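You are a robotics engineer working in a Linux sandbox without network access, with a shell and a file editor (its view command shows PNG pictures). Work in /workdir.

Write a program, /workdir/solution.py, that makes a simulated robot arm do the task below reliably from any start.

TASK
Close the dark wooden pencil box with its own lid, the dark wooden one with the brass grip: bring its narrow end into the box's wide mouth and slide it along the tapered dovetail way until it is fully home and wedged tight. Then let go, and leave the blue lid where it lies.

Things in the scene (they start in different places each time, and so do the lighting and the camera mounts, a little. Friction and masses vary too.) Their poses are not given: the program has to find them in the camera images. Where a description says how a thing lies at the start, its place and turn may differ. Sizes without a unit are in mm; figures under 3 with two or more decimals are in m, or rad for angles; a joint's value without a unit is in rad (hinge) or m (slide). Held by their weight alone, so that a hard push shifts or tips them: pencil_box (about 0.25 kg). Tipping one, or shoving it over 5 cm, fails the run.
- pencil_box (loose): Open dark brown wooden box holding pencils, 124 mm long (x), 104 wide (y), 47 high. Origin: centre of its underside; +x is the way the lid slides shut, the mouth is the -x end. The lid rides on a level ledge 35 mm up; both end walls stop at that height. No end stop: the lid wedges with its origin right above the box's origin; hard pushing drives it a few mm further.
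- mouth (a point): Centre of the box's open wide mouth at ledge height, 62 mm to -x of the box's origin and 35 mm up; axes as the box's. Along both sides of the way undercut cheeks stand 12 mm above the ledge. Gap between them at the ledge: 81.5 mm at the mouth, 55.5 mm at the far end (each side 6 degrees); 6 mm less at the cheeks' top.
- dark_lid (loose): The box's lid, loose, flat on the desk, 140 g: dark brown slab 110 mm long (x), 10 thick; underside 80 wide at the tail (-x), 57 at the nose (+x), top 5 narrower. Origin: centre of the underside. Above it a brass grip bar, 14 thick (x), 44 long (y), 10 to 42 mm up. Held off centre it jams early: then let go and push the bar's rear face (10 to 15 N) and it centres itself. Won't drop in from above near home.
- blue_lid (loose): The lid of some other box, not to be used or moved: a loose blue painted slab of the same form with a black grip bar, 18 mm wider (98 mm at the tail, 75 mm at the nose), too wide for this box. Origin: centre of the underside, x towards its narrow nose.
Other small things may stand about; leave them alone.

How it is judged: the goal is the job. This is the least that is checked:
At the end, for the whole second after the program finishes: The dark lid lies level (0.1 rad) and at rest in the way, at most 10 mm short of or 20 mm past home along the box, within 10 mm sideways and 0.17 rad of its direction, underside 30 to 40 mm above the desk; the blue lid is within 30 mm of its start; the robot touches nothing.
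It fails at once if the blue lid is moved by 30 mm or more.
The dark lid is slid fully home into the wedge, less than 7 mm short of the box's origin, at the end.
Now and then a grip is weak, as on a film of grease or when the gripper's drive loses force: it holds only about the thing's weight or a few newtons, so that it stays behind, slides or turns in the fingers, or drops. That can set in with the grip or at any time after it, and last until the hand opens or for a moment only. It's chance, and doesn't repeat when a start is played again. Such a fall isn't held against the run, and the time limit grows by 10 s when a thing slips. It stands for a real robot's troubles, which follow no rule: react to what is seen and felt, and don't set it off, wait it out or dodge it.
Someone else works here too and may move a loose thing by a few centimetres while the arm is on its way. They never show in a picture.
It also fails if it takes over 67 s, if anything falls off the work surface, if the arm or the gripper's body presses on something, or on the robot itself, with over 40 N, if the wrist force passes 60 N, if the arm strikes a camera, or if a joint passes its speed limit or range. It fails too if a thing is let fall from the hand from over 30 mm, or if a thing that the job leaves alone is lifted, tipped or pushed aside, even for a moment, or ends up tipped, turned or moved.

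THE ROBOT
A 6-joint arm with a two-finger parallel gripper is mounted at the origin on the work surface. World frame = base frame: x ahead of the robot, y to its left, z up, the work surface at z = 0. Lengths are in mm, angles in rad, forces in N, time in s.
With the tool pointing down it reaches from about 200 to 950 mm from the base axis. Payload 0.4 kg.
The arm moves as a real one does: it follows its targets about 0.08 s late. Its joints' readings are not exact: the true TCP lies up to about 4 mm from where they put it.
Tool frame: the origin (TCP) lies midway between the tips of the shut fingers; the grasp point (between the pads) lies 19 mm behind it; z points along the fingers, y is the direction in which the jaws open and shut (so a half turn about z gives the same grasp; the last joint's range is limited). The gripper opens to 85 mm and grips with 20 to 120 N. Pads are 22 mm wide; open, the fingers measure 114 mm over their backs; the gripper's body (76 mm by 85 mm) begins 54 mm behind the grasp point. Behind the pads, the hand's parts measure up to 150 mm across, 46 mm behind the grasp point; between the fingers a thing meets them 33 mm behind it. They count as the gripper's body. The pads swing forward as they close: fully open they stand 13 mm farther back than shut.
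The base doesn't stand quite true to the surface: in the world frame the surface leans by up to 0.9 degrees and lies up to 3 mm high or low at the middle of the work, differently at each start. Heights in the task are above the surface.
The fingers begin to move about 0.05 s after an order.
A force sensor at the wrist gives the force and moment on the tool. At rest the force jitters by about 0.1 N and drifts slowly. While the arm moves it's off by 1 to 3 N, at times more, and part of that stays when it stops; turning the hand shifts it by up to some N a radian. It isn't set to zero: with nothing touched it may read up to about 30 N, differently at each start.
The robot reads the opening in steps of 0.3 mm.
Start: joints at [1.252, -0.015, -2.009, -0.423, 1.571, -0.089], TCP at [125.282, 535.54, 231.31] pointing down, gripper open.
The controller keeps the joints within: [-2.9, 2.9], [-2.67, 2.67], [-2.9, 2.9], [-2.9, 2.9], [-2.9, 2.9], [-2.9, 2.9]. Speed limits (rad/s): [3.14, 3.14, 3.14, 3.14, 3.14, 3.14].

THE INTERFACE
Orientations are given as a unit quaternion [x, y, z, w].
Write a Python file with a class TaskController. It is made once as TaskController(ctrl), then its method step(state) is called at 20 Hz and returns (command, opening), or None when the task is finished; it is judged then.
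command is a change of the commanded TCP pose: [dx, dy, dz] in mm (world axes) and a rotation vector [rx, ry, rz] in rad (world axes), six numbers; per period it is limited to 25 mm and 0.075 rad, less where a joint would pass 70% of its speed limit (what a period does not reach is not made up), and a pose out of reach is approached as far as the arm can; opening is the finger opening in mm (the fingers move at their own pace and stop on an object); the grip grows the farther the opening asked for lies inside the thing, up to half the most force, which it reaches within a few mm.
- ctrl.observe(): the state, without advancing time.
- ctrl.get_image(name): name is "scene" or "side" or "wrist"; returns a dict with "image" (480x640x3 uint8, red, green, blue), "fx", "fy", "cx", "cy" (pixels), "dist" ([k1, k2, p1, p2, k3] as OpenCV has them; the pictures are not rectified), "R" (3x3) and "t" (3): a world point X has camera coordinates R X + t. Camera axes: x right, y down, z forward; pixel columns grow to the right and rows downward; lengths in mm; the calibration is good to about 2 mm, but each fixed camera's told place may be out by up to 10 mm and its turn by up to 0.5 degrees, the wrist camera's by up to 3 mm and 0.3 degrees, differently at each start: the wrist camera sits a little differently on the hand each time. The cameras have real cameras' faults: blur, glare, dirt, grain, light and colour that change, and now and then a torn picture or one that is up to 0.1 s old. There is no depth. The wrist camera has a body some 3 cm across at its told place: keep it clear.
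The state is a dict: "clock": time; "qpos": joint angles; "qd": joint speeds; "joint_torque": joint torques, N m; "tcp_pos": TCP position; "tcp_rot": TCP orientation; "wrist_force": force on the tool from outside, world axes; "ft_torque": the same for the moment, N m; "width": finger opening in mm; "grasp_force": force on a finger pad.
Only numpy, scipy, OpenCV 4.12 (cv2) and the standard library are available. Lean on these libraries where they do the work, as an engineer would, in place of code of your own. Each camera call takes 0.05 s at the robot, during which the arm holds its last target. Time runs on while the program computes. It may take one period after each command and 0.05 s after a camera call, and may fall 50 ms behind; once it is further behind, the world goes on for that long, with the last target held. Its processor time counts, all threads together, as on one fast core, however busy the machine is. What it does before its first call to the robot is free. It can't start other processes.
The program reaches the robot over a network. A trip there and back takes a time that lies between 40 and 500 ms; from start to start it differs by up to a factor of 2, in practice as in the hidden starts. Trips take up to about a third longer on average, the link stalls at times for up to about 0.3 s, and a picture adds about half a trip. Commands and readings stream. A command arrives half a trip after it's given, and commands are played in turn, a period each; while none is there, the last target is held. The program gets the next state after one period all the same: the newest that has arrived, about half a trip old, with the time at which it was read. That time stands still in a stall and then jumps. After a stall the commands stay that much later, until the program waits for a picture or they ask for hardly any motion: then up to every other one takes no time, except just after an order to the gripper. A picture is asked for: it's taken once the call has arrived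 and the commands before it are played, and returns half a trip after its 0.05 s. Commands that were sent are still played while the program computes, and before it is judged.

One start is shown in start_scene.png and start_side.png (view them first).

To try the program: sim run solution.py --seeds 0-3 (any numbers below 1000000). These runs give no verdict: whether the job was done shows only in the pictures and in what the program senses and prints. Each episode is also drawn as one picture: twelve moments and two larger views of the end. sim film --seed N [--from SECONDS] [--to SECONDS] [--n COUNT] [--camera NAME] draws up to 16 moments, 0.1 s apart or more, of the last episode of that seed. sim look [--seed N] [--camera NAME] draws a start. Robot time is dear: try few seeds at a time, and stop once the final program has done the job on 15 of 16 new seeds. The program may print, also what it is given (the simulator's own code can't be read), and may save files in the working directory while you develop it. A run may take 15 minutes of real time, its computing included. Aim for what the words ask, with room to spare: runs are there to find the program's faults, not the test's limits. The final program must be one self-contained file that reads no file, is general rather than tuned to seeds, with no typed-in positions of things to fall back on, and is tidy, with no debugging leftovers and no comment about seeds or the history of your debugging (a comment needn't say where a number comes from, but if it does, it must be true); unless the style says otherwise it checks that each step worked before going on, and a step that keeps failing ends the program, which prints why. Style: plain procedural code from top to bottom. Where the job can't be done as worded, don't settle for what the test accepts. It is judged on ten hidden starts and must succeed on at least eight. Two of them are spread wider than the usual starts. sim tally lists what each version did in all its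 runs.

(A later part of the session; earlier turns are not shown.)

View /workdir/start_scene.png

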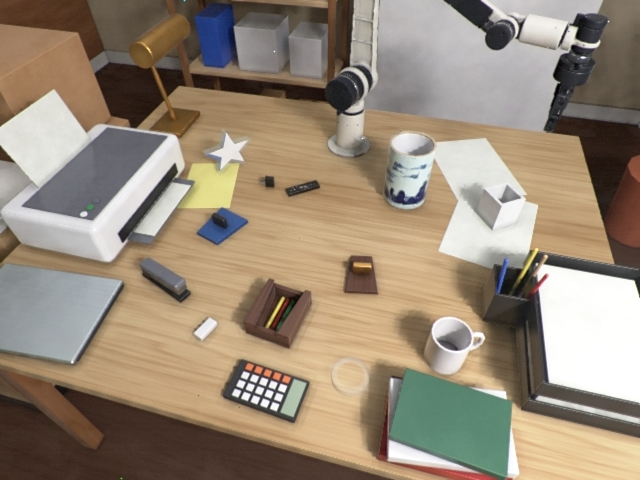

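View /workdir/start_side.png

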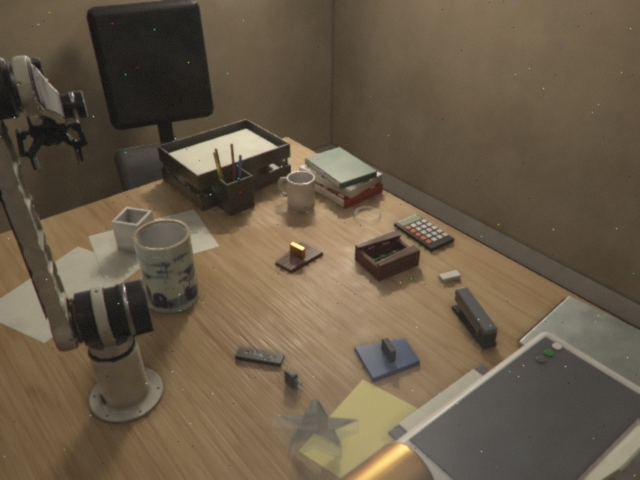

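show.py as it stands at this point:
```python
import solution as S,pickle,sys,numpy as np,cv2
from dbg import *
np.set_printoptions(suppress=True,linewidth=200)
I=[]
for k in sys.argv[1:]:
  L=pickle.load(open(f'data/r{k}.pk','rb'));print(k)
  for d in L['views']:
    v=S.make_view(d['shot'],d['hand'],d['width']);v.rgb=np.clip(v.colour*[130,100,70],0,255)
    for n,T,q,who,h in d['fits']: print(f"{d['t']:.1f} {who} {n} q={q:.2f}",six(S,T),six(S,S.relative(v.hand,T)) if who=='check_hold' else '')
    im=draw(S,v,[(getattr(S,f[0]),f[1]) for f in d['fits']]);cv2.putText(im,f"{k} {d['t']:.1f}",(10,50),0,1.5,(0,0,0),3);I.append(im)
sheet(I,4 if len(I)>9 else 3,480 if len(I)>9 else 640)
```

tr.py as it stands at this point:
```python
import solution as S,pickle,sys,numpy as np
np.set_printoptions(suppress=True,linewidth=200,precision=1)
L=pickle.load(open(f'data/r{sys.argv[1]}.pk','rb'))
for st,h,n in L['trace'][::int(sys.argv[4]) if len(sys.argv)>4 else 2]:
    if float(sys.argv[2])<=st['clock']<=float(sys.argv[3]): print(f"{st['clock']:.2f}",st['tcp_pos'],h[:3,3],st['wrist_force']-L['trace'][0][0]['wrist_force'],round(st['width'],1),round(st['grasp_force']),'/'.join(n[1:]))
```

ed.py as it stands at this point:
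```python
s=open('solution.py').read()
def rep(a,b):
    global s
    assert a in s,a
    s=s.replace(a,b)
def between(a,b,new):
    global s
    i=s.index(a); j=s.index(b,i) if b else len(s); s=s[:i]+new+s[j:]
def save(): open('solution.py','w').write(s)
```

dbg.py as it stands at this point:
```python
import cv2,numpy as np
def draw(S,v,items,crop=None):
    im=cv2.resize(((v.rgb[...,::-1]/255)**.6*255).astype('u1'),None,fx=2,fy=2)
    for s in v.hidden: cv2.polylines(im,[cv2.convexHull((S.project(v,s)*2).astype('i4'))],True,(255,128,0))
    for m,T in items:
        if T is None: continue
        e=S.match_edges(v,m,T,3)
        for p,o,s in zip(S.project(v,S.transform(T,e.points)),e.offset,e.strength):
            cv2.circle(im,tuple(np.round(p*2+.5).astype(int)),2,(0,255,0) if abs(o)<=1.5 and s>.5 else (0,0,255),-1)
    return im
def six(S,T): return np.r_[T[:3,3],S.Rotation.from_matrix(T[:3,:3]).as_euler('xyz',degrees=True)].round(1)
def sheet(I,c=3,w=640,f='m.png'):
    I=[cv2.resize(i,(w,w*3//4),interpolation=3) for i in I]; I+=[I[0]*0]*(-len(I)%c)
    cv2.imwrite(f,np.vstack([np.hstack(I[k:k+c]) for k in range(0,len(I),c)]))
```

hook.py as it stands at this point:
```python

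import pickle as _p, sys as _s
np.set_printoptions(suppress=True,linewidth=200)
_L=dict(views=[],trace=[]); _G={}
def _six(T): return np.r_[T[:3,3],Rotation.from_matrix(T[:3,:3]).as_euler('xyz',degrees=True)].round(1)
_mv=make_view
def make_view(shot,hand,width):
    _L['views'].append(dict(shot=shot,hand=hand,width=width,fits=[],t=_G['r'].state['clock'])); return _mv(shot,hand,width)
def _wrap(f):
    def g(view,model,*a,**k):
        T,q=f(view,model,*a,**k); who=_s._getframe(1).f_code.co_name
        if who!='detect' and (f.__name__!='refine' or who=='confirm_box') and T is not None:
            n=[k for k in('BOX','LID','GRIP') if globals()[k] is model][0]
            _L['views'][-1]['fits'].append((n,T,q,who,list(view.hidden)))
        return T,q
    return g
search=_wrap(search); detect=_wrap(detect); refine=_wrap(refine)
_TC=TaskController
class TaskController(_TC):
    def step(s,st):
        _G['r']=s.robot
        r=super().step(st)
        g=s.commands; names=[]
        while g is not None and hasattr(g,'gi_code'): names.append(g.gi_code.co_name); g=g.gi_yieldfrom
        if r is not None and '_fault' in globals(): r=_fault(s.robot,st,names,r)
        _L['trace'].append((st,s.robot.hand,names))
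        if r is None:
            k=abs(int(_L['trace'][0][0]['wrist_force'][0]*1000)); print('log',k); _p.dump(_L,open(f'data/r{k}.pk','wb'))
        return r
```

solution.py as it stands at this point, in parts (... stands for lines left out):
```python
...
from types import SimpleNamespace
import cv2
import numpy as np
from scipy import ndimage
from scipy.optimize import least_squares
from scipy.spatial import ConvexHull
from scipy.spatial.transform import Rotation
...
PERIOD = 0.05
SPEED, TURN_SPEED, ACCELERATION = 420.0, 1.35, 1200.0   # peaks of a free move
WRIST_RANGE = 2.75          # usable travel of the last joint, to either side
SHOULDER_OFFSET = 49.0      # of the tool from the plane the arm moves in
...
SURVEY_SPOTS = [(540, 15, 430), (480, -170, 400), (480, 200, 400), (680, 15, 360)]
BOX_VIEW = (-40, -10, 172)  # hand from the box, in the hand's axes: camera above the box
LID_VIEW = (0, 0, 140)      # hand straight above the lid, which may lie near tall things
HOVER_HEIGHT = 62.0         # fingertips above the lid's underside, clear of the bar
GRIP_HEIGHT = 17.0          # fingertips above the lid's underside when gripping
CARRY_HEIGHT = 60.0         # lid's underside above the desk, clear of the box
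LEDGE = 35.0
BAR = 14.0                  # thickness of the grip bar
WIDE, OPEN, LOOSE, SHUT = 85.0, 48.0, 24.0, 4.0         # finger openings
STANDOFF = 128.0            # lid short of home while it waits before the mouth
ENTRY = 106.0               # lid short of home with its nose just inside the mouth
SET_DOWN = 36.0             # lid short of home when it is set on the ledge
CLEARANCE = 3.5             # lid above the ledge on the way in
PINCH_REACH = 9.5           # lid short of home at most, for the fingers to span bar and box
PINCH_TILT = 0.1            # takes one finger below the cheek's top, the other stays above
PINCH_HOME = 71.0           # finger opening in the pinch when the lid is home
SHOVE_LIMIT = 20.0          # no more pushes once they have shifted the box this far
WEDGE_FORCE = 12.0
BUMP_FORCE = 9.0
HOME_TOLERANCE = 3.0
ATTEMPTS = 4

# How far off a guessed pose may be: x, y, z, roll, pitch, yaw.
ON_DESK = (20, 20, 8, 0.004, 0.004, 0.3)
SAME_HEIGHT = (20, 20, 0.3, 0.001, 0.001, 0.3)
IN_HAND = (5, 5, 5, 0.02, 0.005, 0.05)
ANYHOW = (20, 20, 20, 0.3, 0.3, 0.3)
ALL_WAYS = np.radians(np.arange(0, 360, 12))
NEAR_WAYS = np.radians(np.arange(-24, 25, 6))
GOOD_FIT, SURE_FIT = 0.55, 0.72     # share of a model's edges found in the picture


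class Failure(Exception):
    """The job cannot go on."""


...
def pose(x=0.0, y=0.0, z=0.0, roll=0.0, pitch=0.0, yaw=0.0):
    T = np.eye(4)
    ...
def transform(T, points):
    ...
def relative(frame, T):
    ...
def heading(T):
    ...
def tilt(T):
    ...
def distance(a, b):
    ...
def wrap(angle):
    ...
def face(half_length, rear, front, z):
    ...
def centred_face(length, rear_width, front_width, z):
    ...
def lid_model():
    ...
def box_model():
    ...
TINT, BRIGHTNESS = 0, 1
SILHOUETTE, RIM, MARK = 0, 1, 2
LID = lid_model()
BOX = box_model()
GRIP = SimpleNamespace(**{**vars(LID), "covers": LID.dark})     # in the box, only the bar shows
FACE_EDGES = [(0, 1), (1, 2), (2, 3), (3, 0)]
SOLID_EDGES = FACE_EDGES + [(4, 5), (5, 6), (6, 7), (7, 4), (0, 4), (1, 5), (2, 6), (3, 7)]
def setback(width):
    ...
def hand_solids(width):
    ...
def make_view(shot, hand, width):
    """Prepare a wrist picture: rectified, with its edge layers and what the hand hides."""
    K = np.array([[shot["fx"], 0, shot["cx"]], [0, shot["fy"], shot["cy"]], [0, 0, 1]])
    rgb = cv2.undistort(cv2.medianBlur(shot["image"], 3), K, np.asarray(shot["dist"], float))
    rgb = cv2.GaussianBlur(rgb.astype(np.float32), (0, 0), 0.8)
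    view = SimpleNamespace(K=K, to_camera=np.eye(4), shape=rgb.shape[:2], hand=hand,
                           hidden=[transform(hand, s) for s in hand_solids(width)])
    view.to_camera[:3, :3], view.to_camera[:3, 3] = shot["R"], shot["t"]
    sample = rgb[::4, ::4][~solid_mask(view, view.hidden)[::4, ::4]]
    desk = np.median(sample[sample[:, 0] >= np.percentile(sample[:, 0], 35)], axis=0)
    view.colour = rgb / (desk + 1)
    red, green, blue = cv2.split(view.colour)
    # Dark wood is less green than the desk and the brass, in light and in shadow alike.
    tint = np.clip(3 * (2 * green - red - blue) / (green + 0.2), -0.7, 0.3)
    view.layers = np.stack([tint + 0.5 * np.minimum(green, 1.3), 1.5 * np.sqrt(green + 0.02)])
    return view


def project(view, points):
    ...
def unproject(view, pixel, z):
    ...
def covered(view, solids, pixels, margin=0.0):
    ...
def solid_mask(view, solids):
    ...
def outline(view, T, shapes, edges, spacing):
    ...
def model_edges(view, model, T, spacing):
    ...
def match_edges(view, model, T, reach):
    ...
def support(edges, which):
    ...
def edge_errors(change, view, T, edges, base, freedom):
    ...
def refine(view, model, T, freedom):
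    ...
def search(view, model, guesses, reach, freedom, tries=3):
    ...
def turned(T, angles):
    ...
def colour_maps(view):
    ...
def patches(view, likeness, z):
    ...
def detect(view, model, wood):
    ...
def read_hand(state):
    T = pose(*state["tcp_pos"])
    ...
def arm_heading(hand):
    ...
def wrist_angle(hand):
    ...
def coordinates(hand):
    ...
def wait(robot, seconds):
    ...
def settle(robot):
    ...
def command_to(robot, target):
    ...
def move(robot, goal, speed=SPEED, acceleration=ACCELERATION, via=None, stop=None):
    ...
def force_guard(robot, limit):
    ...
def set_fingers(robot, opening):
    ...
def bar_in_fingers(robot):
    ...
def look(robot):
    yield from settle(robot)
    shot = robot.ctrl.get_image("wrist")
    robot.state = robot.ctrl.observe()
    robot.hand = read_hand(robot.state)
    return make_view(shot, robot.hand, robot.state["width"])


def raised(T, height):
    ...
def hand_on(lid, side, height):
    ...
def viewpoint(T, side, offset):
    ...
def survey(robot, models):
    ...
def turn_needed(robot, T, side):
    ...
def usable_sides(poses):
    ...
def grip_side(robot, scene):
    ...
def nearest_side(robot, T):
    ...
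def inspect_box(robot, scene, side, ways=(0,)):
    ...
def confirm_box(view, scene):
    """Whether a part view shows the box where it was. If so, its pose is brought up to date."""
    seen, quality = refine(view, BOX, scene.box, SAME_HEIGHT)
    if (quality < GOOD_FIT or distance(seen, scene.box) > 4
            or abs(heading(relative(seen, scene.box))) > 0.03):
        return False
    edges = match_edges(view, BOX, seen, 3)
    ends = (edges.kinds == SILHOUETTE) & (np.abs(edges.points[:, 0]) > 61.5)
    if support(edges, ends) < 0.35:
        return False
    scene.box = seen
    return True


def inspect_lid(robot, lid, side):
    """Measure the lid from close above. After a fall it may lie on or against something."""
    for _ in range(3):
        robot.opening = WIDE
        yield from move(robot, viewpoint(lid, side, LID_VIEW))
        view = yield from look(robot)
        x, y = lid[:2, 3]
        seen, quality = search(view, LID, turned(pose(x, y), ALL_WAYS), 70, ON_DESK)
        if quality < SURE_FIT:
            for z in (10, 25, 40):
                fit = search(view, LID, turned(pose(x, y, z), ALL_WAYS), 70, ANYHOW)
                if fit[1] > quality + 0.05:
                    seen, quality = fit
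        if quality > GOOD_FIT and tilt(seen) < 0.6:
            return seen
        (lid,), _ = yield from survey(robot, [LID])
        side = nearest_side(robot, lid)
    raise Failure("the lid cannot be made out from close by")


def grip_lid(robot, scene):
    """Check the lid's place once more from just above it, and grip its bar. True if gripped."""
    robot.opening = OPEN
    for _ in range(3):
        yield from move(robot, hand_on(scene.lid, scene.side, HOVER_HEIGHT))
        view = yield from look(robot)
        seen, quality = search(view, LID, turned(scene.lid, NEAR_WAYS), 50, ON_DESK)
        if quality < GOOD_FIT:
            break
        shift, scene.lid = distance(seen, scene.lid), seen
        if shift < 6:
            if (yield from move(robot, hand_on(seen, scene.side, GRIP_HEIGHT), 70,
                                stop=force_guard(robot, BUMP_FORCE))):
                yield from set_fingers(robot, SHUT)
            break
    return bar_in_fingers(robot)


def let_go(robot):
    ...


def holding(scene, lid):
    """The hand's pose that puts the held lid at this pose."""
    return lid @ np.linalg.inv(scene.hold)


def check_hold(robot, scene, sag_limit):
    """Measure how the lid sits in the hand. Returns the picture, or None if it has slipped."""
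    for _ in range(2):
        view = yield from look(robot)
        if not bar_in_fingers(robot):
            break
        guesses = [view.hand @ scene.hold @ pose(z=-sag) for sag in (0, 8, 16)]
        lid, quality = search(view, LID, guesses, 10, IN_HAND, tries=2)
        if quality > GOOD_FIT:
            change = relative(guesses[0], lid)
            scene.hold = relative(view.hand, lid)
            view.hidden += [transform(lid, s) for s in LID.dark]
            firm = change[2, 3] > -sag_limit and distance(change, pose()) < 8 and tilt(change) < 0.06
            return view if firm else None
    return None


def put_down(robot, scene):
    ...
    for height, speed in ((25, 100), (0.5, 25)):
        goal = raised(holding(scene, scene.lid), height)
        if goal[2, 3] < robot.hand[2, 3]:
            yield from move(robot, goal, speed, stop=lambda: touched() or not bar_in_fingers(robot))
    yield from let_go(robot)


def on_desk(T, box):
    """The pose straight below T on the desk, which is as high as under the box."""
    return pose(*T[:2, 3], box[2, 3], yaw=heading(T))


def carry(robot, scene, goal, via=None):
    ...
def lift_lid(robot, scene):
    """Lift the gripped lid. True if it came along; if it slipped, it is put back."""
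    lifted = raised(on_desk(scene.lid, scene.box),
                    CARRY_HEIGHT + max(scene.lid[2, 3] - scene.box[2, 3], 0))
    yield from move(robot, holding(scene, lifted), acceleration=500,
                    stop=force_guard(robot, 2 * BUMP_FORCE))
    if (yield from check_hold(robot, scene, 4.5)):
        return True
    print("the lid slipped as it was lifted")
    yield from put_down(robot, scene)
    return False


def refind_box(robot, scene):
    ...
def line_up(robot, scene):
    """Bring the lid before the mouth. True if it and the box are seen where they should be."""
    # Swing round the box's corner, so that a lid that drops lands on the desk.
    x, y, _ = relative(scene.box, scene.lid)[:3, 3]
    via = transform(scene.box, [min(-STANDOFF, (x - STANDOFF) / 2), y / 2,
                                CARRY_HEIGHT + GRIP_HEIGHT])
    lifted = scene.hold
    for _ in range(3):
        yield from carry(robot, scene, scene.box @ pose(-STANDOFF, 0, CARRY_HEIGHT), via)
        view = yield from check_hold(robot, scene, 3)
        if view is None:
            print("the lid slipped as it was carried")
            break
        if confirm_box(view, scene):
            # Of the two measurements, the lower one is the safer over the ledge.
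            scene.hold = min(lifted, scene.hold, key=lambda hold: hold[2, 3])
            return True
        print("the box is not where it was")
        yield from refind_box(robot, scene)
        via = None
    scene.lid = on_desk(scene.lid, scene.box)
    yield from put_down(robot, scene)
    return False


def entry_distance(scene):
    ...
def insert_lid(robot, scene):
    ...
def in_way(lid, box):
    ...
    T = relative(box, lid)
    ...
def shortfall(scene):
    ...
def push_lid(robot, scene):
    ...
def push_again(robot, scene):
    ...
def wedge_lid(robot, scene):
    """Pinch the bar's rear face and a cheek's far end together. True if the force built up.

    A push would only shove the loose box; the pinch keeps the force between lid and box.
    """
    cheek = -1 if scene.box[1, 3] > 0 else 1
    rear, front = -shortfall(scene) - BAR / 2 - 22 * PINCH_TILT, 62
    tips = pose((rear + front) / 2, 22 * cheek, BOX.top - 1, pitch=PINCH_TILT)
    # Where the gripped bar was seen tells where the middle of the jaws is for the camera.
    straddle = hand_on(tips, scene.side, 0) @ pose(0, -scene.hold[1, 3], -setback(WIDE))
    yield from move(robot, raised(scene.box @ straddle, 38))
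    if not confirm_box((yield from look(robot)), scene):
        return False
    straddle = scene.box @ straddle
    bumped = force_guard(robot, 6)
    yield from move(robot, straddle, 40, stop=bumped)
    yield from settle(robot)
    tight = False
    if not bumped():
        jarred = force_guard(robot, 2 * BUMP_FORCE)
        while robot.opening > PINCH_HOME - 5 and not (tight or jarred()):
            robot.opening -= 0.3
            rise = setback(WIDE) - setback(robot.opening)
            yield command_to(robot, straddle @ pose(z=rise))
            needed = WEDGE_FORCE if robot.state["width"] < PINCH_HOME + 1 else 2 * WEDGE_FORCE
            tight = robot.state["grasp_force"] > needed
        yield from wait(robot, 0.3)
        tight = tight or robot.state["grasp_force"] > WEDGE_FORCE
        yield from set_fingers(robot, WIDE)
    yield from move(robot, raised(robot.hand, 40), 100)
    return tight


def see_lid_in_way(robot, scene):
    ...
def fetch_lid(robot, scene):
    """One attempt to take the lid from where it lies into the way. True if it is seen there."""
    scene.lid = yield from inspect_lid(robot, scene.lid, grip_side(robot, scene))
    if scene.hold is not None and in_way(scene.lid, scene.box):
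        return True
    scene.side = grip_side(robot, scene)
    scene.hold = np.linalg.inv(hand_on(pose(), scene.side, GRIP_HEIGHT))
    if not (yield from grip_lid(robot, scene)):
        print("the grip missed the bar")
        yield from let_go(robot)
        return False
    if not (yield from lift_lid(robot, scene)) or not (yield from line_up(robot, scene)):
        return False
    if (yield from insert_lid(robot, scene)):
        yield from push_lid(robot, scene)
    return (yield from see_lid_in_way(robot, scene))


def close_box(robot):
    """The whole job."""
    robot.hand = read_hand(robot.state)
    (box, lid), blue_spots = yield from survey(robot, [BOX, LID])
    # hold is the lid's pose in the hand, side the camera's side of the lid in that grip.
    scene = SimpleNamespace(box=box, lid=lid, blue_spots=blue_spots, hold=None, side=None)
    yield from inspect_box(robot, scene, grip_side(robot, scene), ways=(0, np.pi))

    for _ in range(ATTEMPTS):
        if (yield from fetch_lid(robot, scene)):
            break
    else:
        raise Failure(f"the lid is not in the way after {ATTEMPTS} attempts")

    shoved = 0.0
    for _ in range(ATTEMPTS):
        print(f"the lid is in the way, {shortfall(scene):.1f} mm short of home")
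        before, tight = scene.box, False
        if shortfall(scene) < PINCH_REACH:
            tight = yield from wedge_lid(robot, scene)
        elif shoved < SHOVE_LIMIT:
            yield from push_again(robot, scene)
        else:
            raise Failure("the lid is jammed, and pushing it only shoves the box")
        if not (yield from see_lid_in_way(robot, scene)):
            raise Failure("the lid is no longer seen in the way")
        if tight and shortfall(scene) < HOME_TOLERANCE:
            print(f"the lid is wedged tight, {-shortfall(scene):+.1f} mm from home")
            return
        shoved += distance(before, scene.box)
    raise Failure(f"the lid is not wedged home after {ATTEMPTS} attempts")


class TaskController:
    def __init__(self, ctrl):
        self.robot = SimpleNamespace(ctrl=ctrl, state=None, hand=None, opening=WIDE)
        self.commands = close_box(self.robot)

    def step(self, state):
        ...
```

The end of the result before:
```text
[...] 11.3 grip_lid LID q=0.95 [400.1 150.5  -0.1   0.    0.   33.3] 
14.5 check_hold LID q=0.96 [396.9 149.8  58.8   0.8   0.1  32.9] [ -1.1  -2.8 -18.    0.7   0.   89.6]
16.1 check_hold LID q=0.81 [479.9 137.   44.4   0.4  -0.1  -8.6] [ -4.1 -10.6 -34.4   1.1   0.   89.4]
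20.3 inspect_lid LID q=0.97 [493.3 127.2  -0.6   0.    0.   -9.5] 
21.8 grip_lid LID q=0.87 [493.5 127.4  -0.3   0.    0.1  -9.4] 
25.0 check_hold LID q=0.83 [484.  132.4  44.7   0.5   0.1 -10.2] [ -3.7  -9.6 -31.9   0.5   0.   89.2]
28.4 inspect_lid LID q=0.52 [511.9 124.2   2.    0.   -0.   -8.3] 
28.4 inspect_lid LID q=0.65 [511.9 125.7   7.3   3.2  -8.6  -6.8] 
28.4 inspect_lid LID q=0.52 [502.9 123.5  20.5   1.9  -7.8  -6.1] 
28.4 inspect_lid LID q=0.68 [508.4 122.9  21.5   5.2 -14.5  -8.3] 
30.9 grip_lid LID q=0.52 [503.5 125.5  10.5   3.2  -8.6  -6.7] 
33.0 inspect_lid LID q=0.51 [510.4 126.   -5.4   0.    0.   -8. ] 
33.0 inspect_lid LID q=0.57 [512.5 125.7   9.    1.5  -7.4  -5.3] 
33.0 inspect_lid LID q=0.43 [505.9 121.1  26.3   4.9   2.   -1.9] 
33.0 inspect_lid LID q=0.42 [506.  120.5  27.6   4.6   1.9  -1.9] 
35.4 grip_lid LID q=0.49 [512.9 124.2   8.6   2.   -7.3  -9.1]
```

```bash
cd /workdir; python3 show.py 3506 >/dev/null; python3 tr.py 3506 14 19 4 | cut -c1-130;  python3 tr.py 3506 23 28 4 | cut -c1-130; mkdir -p keep; cp data/r*.pk keep/
```

View /workdir/m.png

```text
14.01 [398.4 149.9  72.7] [400.1 150.5  77.3] [ 0.7 -0.2 -1. ] 13.0 62 fetch_lid/lift_lid/check_hold/look/settle
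14.22 [399.4 150.2  76.4] [400.5 150.2  76.8] [ 0.4 -0.4 -1.8] 13.0 62 fetch_lid/line_up/carry/move
14.72 [400.2 150.5  77.2] [413.6 147.6  77. ] [ 0.4 -0.3 -2. ] 13.0 62 fetch_lid/line_up/carry/move
14.92 [409.6 149.4  78.3] [437.4 142.7  77.3] [ 1.1 -0.7 -2.3] 13.0 62 fetch_lid/line_up/carry/move
15.12 [431.6 145.1  79.1] [463.9 137.1  77.8] [ 0.1 -0.2 -1.7] 13.0 62 fetch_lid/line_up/carry/move
15.31 [457.  139.8  79.6] [484.  132.7  78.2] [ 0.6 -1.6 -3.2] 13.0 62 fetch_lid/line_up/carry/move
15.52 [480.5 134.8  80.2] [489.6 131.4  78.3] [-0.  -0.8 -3.7] 13.0 62 fetch_lid/line_up/check_hold/look/settle
15.72 [490.2 131.9  80.3] [489.6 131.4  78.3] [ 0.6 -0.8 -2.1] 13.0 62 fetch_lid/line_up/check_hold/look/settle
16.22 [489.9 131.8  78.7] [491.2 131.2  75. ] [ 0.4 -0.9 -1.7] 13.0 62 fetch_lid/line_up/put_down/move
16.42 [490.3 131.2  76.7] [496.6 128.1  60.8] [ 0.3 -1.3 -0.9] 13.0 62 fetch_lid/line_up/put_down/move
16.62 [495.1 128.2  63.1] [497.  127.9  59. ] [ 0.8 -0.8 -2.6] 13.0 62 fetch_lid/line_up/put_down/move
16.82 [497.  127.4  59. ] [497.  127.9  56.3] [-0.1 -0.6 -1.1] 13.0 62 fetch_lid/line_up/put_down/move
17.02 [497.8 127.4  57.5] [497.  127.9  52.3] [ 0.4 -0.6 -0.9] 13.0 62 fetch_lid/line_up/put_down/move
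17.21 [498.6 127.6  54.5] [497.  127.9  47.5] [ 0.7 -0.8 -2. ] 13.0 62 fetch_lid/line_up/put_down/move
17.42 [498.3 127.5  49.3] [497.  127.9  42.7] [ 0.1 -0.7 -1.1] 13.0 62 fetch_lid/line_up/put_down/move
17.62 [497.5 127.4  43.9] [497.  127.9  38.6] [-0.1 -0.8 -1.6] 13.0 62 fetch_lid/line_up/put_down/move
17.82 [497.3 127.4  39.4] [497.  127.9  35.9] [-0.  -0.7 -2.1] 13.0 62 fetch_lid/line_up/put_down/move
18.02 [497.2 127.4  36.3] [497.  127.9  35.2] [ 0.8 -0.6 -1.5] 13.0 62 fetch_lid/line_up/put_down/let_go/set_fingers
18.22 [497.2 127.4  35.1] [497.  127.9  35.2] [-0.6 -1.4 -0.2] 15.2 0 fetch_lid/line_up/put_down/let_go/set_fingers
18.42 [497.5 127.4  35.4] [497.  127.9  35.2] [ 0.6 -0.8  0.4] 44.7 0 fetch_lid/line_up/put_down/let_go/set_fingers
18.62 [497.4 127.4  35.3] [497.  127.9  36.5] [ 0.3 -0.8  0. ] 48.0 0 fetch_lid/line_up/put_down/let_go/move
18.82 [497.4 127.4  35.3] [497.  128.3  57.7] [ 1.1 -0.4  0.2] 48.0 0 fetch_lid/line_up/put_down/let_go/move
23.11 [493.  127.1  16.6] [493.5 127.4  16.7] [ 0.6 -0.9 -0.6] 48.0 0 fetch_lid/grip_lid/set_fingers
23.31 [493.2 127.2  16.3] [493.5 127.4  16.7] [ 0.3 -0.9 -0.1] 23.3 0 fetch_lid/grip_lid/set_fingers
23.51 [493.7 126.7  16.6] [493.5 127.4  16.7] [ 0.4 -0.8  3.3] 13.0 63 fetch_lid/grip_lid/set_fingers/wait
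23.71 [493.7 126.7  16.6] [493.5 127.4  24.4] [ 0.1 -1.3  3.2] 13.0 63 fetch_lid/lift_lid/move
23.91 [491.5 126.9  18.7] [493.5 127.4  42. ] [-0.  -0.1 -2.4] 13.0 62 fetch_lid/lift_lid/move
24.11 [490.4 127.2  34.3] [493.5 127.4  61.6] [ 0.3 -2.4 -1.9] 13.0 62 fetch_lid/lift_lid/move
24.31 [492.2 127.1  55.8] [493.5 127.4  75.2] [ 0.8  0.2 -1.7] 13.0 62 fetch_lid/lift_lid/move
24.51 [493.1 127.2  72.2] [493.5 127.4  77.3] [ 0.1 -1.1 -2.4] 13.0 62 fetch_lid/lift_lid/check_hold/look/settle
24.71 [493.1 127.1  76.7] [493.5 127.4  77.3] [ 0.3 -0.8 -1.8] 13.0 62 fetch_lid/lift_lid/check_hold/look/settle
25.20 [493.  127.2  76.7] [498.7 124.3  64.5] [ 0.7 -0.9 -1.9] 13.0 62 fetch_lid/lift_lid/put_down/move
25.40 [497.3 126.3  70. ] [502.5 122.5  56.6] [-0.1 -0.3 -0.8] 13.0 62 fetch_lid/lift_lid/put_down/move
25.60 [501.9 123.   57.2] [502.5 122.5  54.9] [ 0.5 -0.8 -2.3] 13.0 62 fetch_lid/lift_lid/put_down/move
25.80 [502.9 122.9  55.9] [502.5 122.5  51.4] [ 0.4 -1.1 -1.7] 13.0 62 fetch_lid/lift_lid/put_down/move
26.00 [503.7 122.9  53.3] [502.5 122.5  46.9] [ 0.4 -0.7 -1.7] 13.0 62 fetch_lid/lift_lid/put_down/move
26.19 [505.7 123.1  51.1] [502.5 122.5  44.4] [-0.8 -0.8  6.2] 13.0 63 fetch_lid/lift_lid/put_down/let_go/set_fingers
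26.40 [504.9 123.   46.9] [502.5 122.5  44.4] [-1.  -0.9 -1.2] 22.4 0 fetch_lid/lift_lid/put_down/let_go/set_fingers
26.60 [503.9 122.7  45.4] [502.5 122.5  44.4] [ 0.6 -0.6 -0.2] 48.0 0 fetch_lid/lift_lid/put_down/let_go/set_fingers/wait
26.80 [503.1 122.6  44.8] [502.5 122.5  49.1] [ 0.1 -0.8 -0. ] 48.0 0 fetch_lid/lift_lid/put_down/let_go/move
27.00 [501.7 122.4  44.8] [502.6 122.7  73.6] [ 0.7 -0.5 -1.2] 48.0 0 fetch_lid/lift_lid/put_down/let_go/move
27.20 [500.  122.2  63.9] [502.6 122.8  89.4] [-0.1 -0.2  1.1] 48.0 0 fetch_lid/lift_lid/put_down/let_go/move
27.40 [501.3 122.4  85.3] [499.9 124.2 104.5] [ 0.5 -1.  -0.3] 48.0 0 fetch_lid/inspect_lid/move
27.60 [499.6 122.8  97.6] [495.1 126.6 130.5] [-0.4 -1.6 -0.5] 71.6 0 fetch_lid/inspect_lid/move
27.80 [496.1 125.4 124. ] [493.5 127.4 139.7] [-0.3 -1.3 -0.3] 84.9 0 fetch_lid/inspect_lid/look/settle
28.00 [494.  127.  139.5] [493.5 127.4 139.7] [ 0.8 -0.7  0.9] 84.9 0 fetch_lid/inspect_lid/look/settle
```

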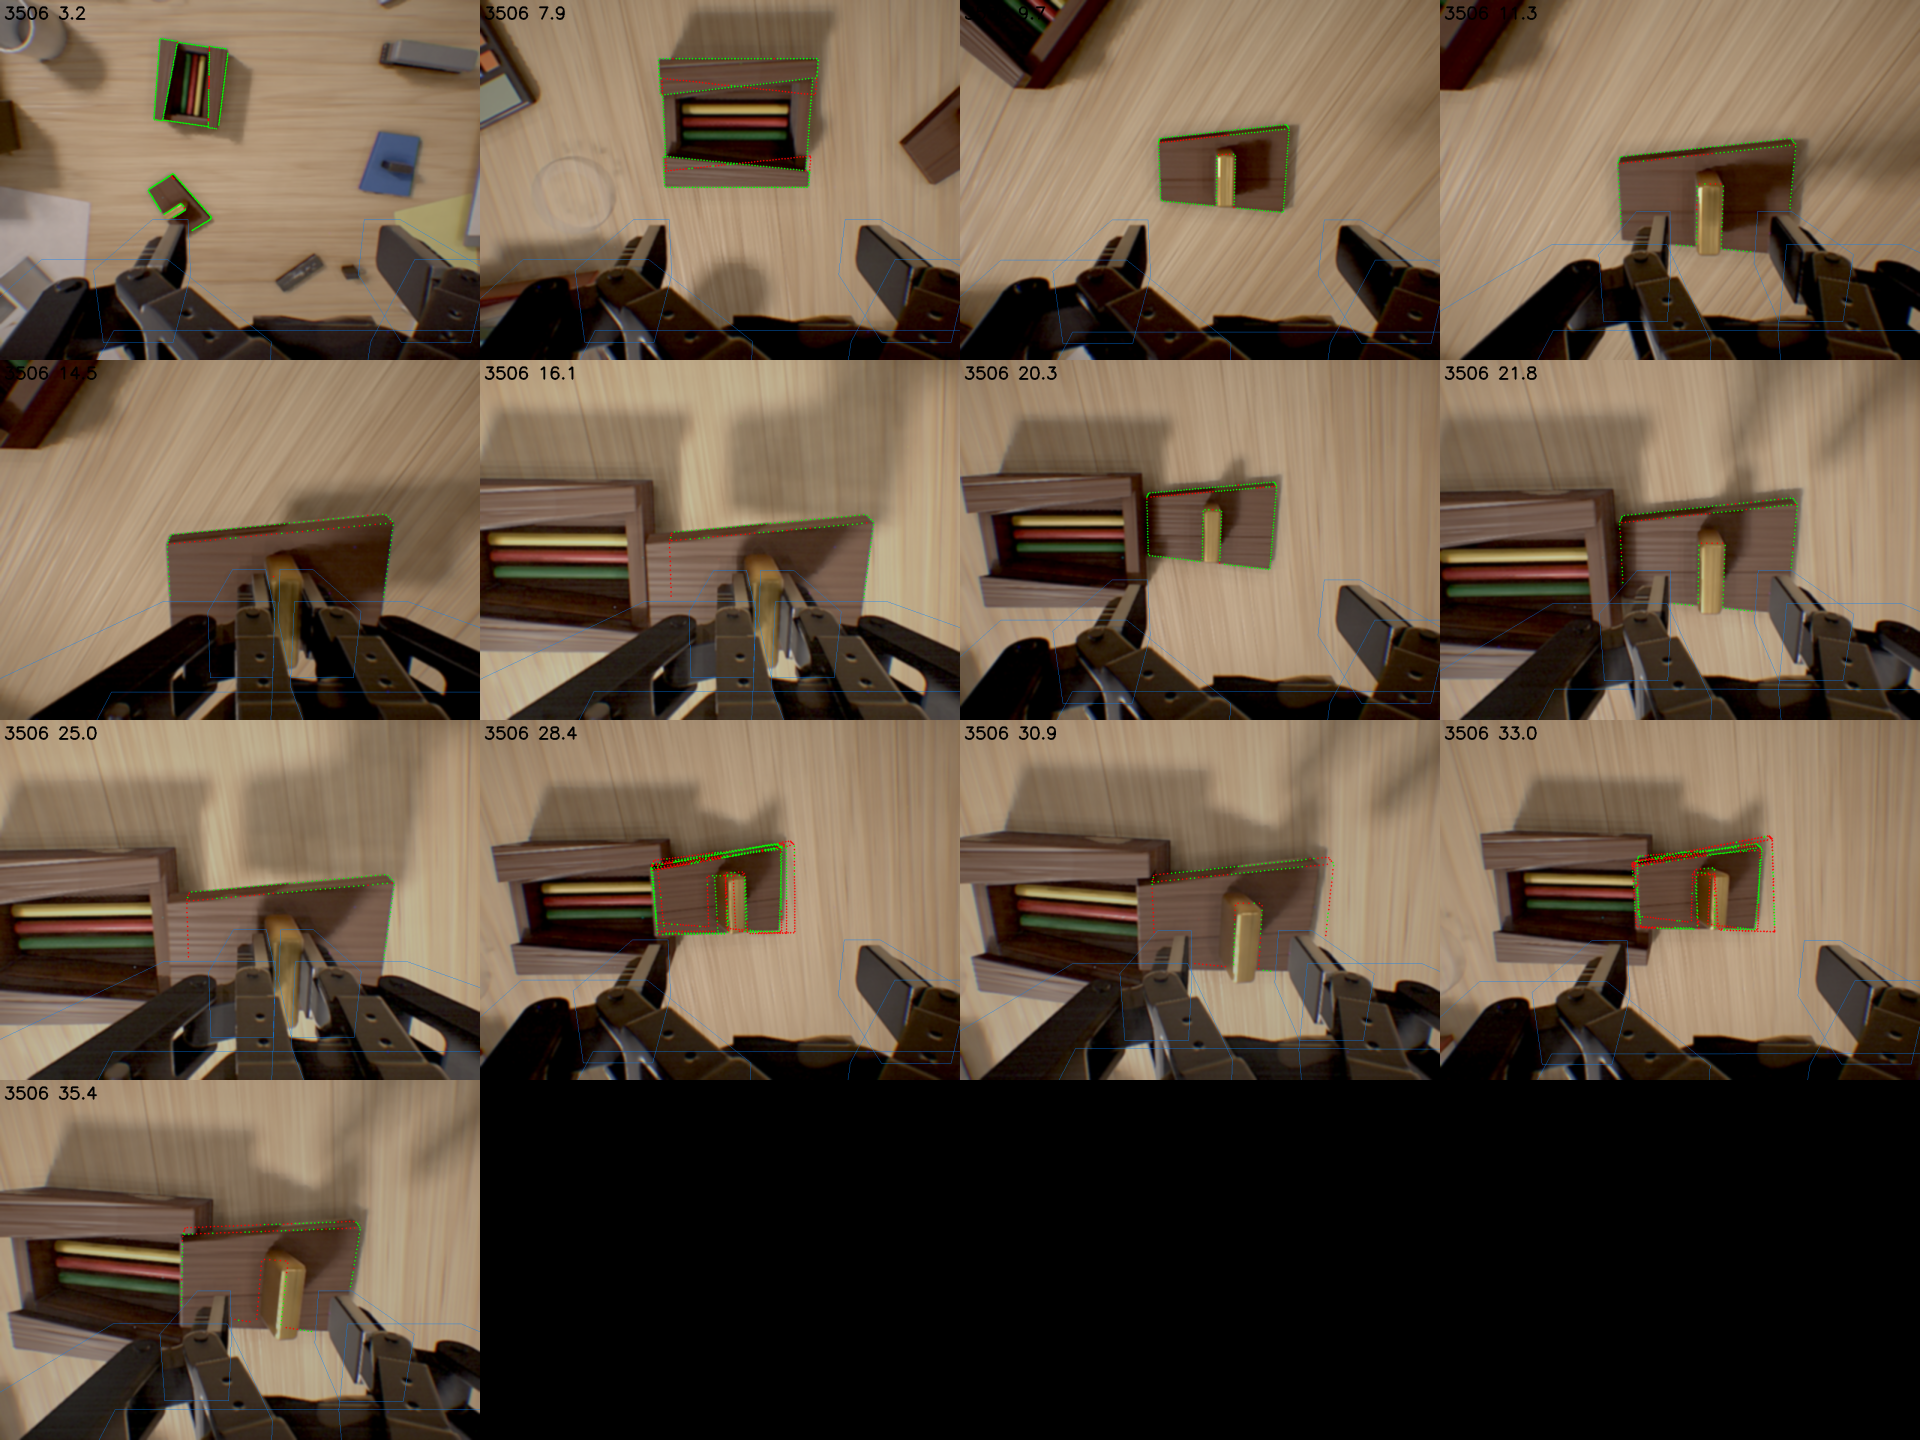

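```bash
cd /workdir; python3 - <<'E'
from ed import *
between('def check_hold','def on_desk','''def fit_held_lid(view, scene):
    """Fit the lid in the hand. The jaws fix its place along its length, once that is known."""
    freedom = IN_HAND if scene.jaw_middle is None else IN_KNOWN_JAWS
    # The lid's edges do not show against the box.
    view = SimpleNamespace(**vars(view))
    view.hidden = view.hidden + [transform(scene.box, s) for s in BOX.dark]
    best, best_score = (None, 0.0), -1.0
    for sag in (0, 7, 14, 21):
        for aside in (0, -4, 4):
            lid, quality = refine(view, LID, view.hand @ scene.hold @ pose(0, aside, -sag), freedom)
            edges = match_edges(view, LID, lid, 3)
            score = quality + 0.5 * support(edges, edges.kinds == RIM)
            if score > best_score + 0.05:
                best, best_score = (lid, quality), score
        if best[1] > 0.85:
            break
    return best


def check_hold(robot, scene):
    """Measure how the lid sits in the hand. Returns the picture, or None if it has slipped."""
    for _ in range(2):
        view = yield from look(robot)
        if not bar_in_fingers(robot):
            break
        lid, quality = fit_held_lid(view, scene)
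        if quality > GOOD_FIT:
            change = relative(view.hand @ scene.hold, lid)
            scene.hold = relative(view.hand, lid)
            if change[2, 3] < -SAG_LIMIT or distance(change, pose()) > 8 or tilt(change) > 0.06:
                break
            scene.jaw_middle = scene.hold[1, 3]
            view.hidden += [transform(lid, s) for s in LID.dark]
            return view
    return None


def put_down(robot, scene):
    """Lower the lid to the height of scene.lid, if it is still in the fingers, and let go."""
    touched = force_guard(robot, 5)
    for height, speed in ((20, 100), (1, 30)):
        drop = (robot.hand @ scene.hold)[2, 3] - scene.lid[2, 3] - height
        if drop > 0:
            yield from move(robot, raised(robot.hand, -drop), speed,
                            stop=lambda: touched() or not bar_in_fingers(robot))
    yield from let_go(robot)


''')
rep('check_hold(robot, scene, 3)','check_hold(robot, scene)')
rep('check_hold(robot, scene, 4.5)','check_hold(robot, scene)')
rep('IN_HAND = (5, 5, 5, 0.02, 0.005, 0.05)','IN_HAND = (2, 5, 3, 0.01, 0.002, 0.03)\nIN_KNOWN_JAWS = (0.02, 5, 3, 0.01, 0.001, 0.01)')
rep('HOME_TOLERANCE =','SAG_LIMIT = 4.0             # a lid that has sunk this far in the fingers is gripped anew\nHOME_TOLERANCE =')
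rep('''    scene.hold = np.linalg.inv(hand_on(pose(), scene.side, GRIP_HEIGHT))
''','''    scene.hold = pose(0, scene.jaw_middle or 0, -GRIP_HEIGHT, yaw=-scene.side * np.pi / 2)
''')
rep('''    # hold is the lid's pose in the hand, side the camera's side of the lid in that grip.
    scene = SimpleNamespace(box=box, lid=lid, blue_spots=blue_spots, hold=None, side=None)''','''    # hold is the lid's pose in the hand, side the camera's side of the lid in that grip, and
    # jaw_middle the hand's y at which the camera sees a gripped bar.
    scene = SimpleNamespace(box=box, lid=lid, blue_spots=blue_spots,
                            hold=None, side=None, jaw_middle=None)''')
rep('''    # Where the gripped bar was seen tells where the middle of the jaws is for the camera.
''','')
rep('pose(0, -scene.hold[1, 3], -setback(WIDE))','pose(0, -(scene.jaw_middle or 0), -setback(WIDE))')
rep('''    return make_view(shot, robot.hand, robot.state["width"])''','''    # The hand's pose is taken from the camera's, so that the two agree in every picture.
    if robot.mount is None:
        robot.mount = world_to_camera(shot) @ robot.hand
    return make_view(shot, relative(world_to_camera(shot), robot.mount), robot.state["width"])''')
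rep('hand=None, opening=WIDE','hand=None, mount=None, opening=WIDE')
rep('def make_view','''def world_to_camera(shot):
    T = pose(*shot["t"])
    T[:3, :3] = shot["R"]
    return T


def make_view''')
rep('to_camera=np.eye(4)','to_camera=world_to_camera(shot)')
rep('''    view.to_camera[:3, :3], view.to_camera[:3, 3] = shot["R"], shot["t"]
''','')
rep('''    if support(edges, ends) < 0.35:
        return False
''','''    beyond = (edges.found + 7 * edges.normals)[ends]
    wood = ndimage.map_coordinates(colour_maps(view)[0], beyond.T[::-1], order=0, mode="nearest")
    if support(edges, ends) < 0.35 or wood.mean() > 0.35:
        return False
''')
between('def inspect_lid','def grip_lid','''def fit_lying_lid(view, guess):
    """Fit the lid near a guessed pose. After a fall it may lie on or lean against something."""
    x, y = guess[:2, 3]
    flat = search(view, LID, turned(pose(x, y), ALL_WAYS), 70, ON_DESK)
    if flat[1] > SURE_FIT:
        return flat
    ways = turned(pose(x, y, yaw=heading(guess)), NEAR_WAYS[::2]) + [pose(x, y, yaw=heading(flat[0]))]
    propped = max((search(view, LID, [T @ pose(0, 0, *prop) for T in ways], 70, ANYHOW, tries=1)
                   for prop in PROPPED), key=lambda fit: fit[1])
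    propped = refine(view, LID, propped[0], ANYHOW)
    return propped if propped[1] > flat[1] + 0.08 else flat


def inspect_lid(robot, lid, side):
    """Measure the lid from close above. Returns its pose."""
    for _ in range(3):
        robot.opening = WIDE
        yield from move(robot, viewpoint(lid, side, LID_VIEW))
        seen, quality = fit_lying_lid((yield from look(robot)), lid)
        if quality > GOOD_FIT and tilt(seen) < 0.7:
            return seen
        (lid,), _ = yield from survey(robot, [LID])
        side = nearest_side(robot, lid)
    raise Failure("the lid cannot be made out from close by")


''')
rep('GOOD_FIT, SURE_FIT =','''# Height, roll and pitch of a lid that lies on or leans against something.
PROPPED = [(10, 0, -0.18), (10, 0, 0.18), (20, 0, -0.37), (20, 0, 0.37), (29, 0, -0.55),
           (12, 0.33, 0), (12, -0.33, 0), (22, 0.6, 0), (22, -0.6, 0), (38, 0, 0)]
GOOD_FIT, SURE_FIT =''')
save()
E
sed -i 's/who==.confirm_box.)/who=="confirm_box")/' hook.py; cat >> hook.py <<'E'
_fh=fit_held_lid
def fit_held_lid(view,scene):
    T,q=_fh(view,scene); _L['views'][-1]['fits'].append(('LID',T,q,'check_hold',list(view.hidden))); return T,q
_fl=fit_lying_lid
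def fit_lying_lid(view,g):
    T,q=_fl(view,g); _L['views'][-1]['fits']=[('LID',T,q,'inspect_lid',list(view.hidden))]; return T,q
E
cat > t6.py <<'E'
import solution as S,pickle,numpy as np,glob,time
from dbg import *
from types import SimpleNamespace as N
np.set_printoptions(suppress=True,linewidth=200)
I=[]
for f in glob.glob('keep/r*'):
  V=pickle.load(open(f,'rb'))['views'];sc=N(box=V[1]['fits'][0][1],jaw_middle=None);print(f)
  mount=S.world_to_camera(V[0]['shot'])@V[0]['hand']
  for d in V:
    v=S.make_view(d['shot'],S.relative(S.world_to_camera(d['shot']),mount),d['width']);v.rgb=np.clip(v.colour*[130,100,70],0,255)
    for i,(n,T,q,who,h) in enumerate(d['fits']):
      if who=='grip_lid':
        side=np.sign(S.heading(S.relative(T,v.hand)));sc.hold=S.pose(0,sc.jaw_middle or 0,-17,yaw=-side*np.pi/2)
        if '3506' in f and d['t']>27:
            U,q=S.search(v,S.LID,S.turned(U,S.NEAR_WAYS),50,S.ON_DESK);print('  hover',six(S,U),q);I.append(draw(S,v,[(S.LID,U)]))
      if 'hold' in who:
        t=time.time();U,q=S.fit_held_lid(v,sc);sc.hold=S.relative(v.hand,U);sc.jaw_middle=sc.hold[1,3];print('  hold',round(d['t']),six(S,sc.hold),round(q,2),round(time.time()-t,2))
      if who=='inspect_lid' and i==0 and '3506' in f and d['t']>27:
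        t=time.time();U,q=S.fit_lying_lid(v,T);print('  lying',six(S,U),q,time.time()-t);I.append(draw(S,v,[(S.LID,U)]))
      if who=='confirm_box':
        v.hidden=h;bad=[]
        for o in [(x,0) for x in range(-36,37,6)]+[(0,x) for x in range(-36,37,6)]:
            s=N(box=T@S.pose(*o))
            if S.confirm_box(v,s) and S.distance(s.box,T)>2: bad.append(o)
        print('  confirm',round(d['t']),S.confirm_box(v,N(box=T)),bad)
sheet(I,2)
E
python3 t6.py
```

View /workdir/m.png

```text
keep/r7094.pk
  hold 14 [  0.3  -1.7 -16.5   0.2   0.   89.9] 0.99 0.07
  hold 16 [  0.4  -1.7 -16.    0.3   0.   90. ] 0.98 0.06
  confirm 16 True [(0, 6)]
  confirm 26 True []
keep/r2282.pk
  hold 15 [  0.3   0.1 -16.1  -0.1   0.  -89.8] 0.97 0.07
  hold 18 [  0.4   0.1 -15.7  -0.3   0.  -89.9] 0.98 0.06
keep/r9593.pk
  hold 15 [  4.9  -2.2 -14.3  -0.2  -0.  -90.1] 0.89 0.07
  hold 18 [  4.7  -2.2 -14.4  -0.4  -0.  -90.1] 0.96 0.06
  hold 27 [  1.   -2.2 -16.   -0.3   0.  -90. ] 1.0 0.06
  hold 28 [  1.   -2.2 -15.8  -0.5   0.  -90.1] 1.0 0.06
  confirm 28 True [(0, -6)]
  confirm 38 True [(-6, 0)]
keep/r3506.pk
  hold 14 [ -1.   -2.3 -17.2   0.2   0.   89.7] 0.94 0.07
  hold 16 [ -1.   -2.3 -17.1   0.5   0.   89.6] 0.94 0.07
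  hold 25 [ -0.8  -2.3 -16.6   0.1   0.   89.6] 0.92 0.07
  lying [510.8 124.   15.    2.7 -19.5  -9.1] 0.9041367018153902 0.9930715560913086
  hover [511.3 124.   16.9   2.6 -19.5  -8.7] 0.8677091927363955
  lying [510.8 123.7  15.8   2.5 -19.8  -9. ] 0.8148676985401219 0.9372155666351318
  hover [511.4 123.7  17.2   2.6 -19.7  -9.1] 0.8696119785308838
keep/r580.pk
  hold 14 [ -0.3  -2.9 -16.8  -0.1  -0.  -90.3] 1.0 0.07
  hold 16 [ -0.4  -2.9 -17.   -0.   -0.  -90.2] 1.0 0.06
  confirm 16 True [(0, -6)]
  confirm 25 False []
keep/r6524.pk
  hold 14 [  0.4  -2.2 -16.3   0.2   0.   90.4] 0.96 0.07
  hold 18 [  0.5  -2.2 -15.8   0.4   0.   90.4] 0.94 0.06
  confirm 18 True [(6, 0), (12, 0)]
  hold 21 [  0.5  -2.2 -15.6   0.6   0.   90.3] 0.93 0.06
  confirm 21 True [(6, 0), (12, 0)]
  confirm 30 False []
keep/r17604.pk
  hold 14 [  0.3  -2.1 -17.    0.2   0.   90.1] 0.99 0.07
  hold 16 [  0.3  -2.1 -16.7   0.3   0.   90.3] 0.99 0.07
  confirm 16 True [(6, 0), (12, 0)]
  confirm 26 True []
keep/r16759.pk
  hold 16 [  0.2  -1.8 -22.3   0.   -0.   90.1] 0.99 0.07
  hold 25 [ -0.1  -1.8 -15.7   0.    0.   89.9] 1.0 0.07
  hold 29 [  0.1  -1.8 -15.3   0.2   0.   90. ] 0.99 0.06
  confirm 29 True [(-12, 0), (-6, 0), (6, 0), (12, 0), (0, 6)]
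  confirm 38 True [(0, 12)]
```

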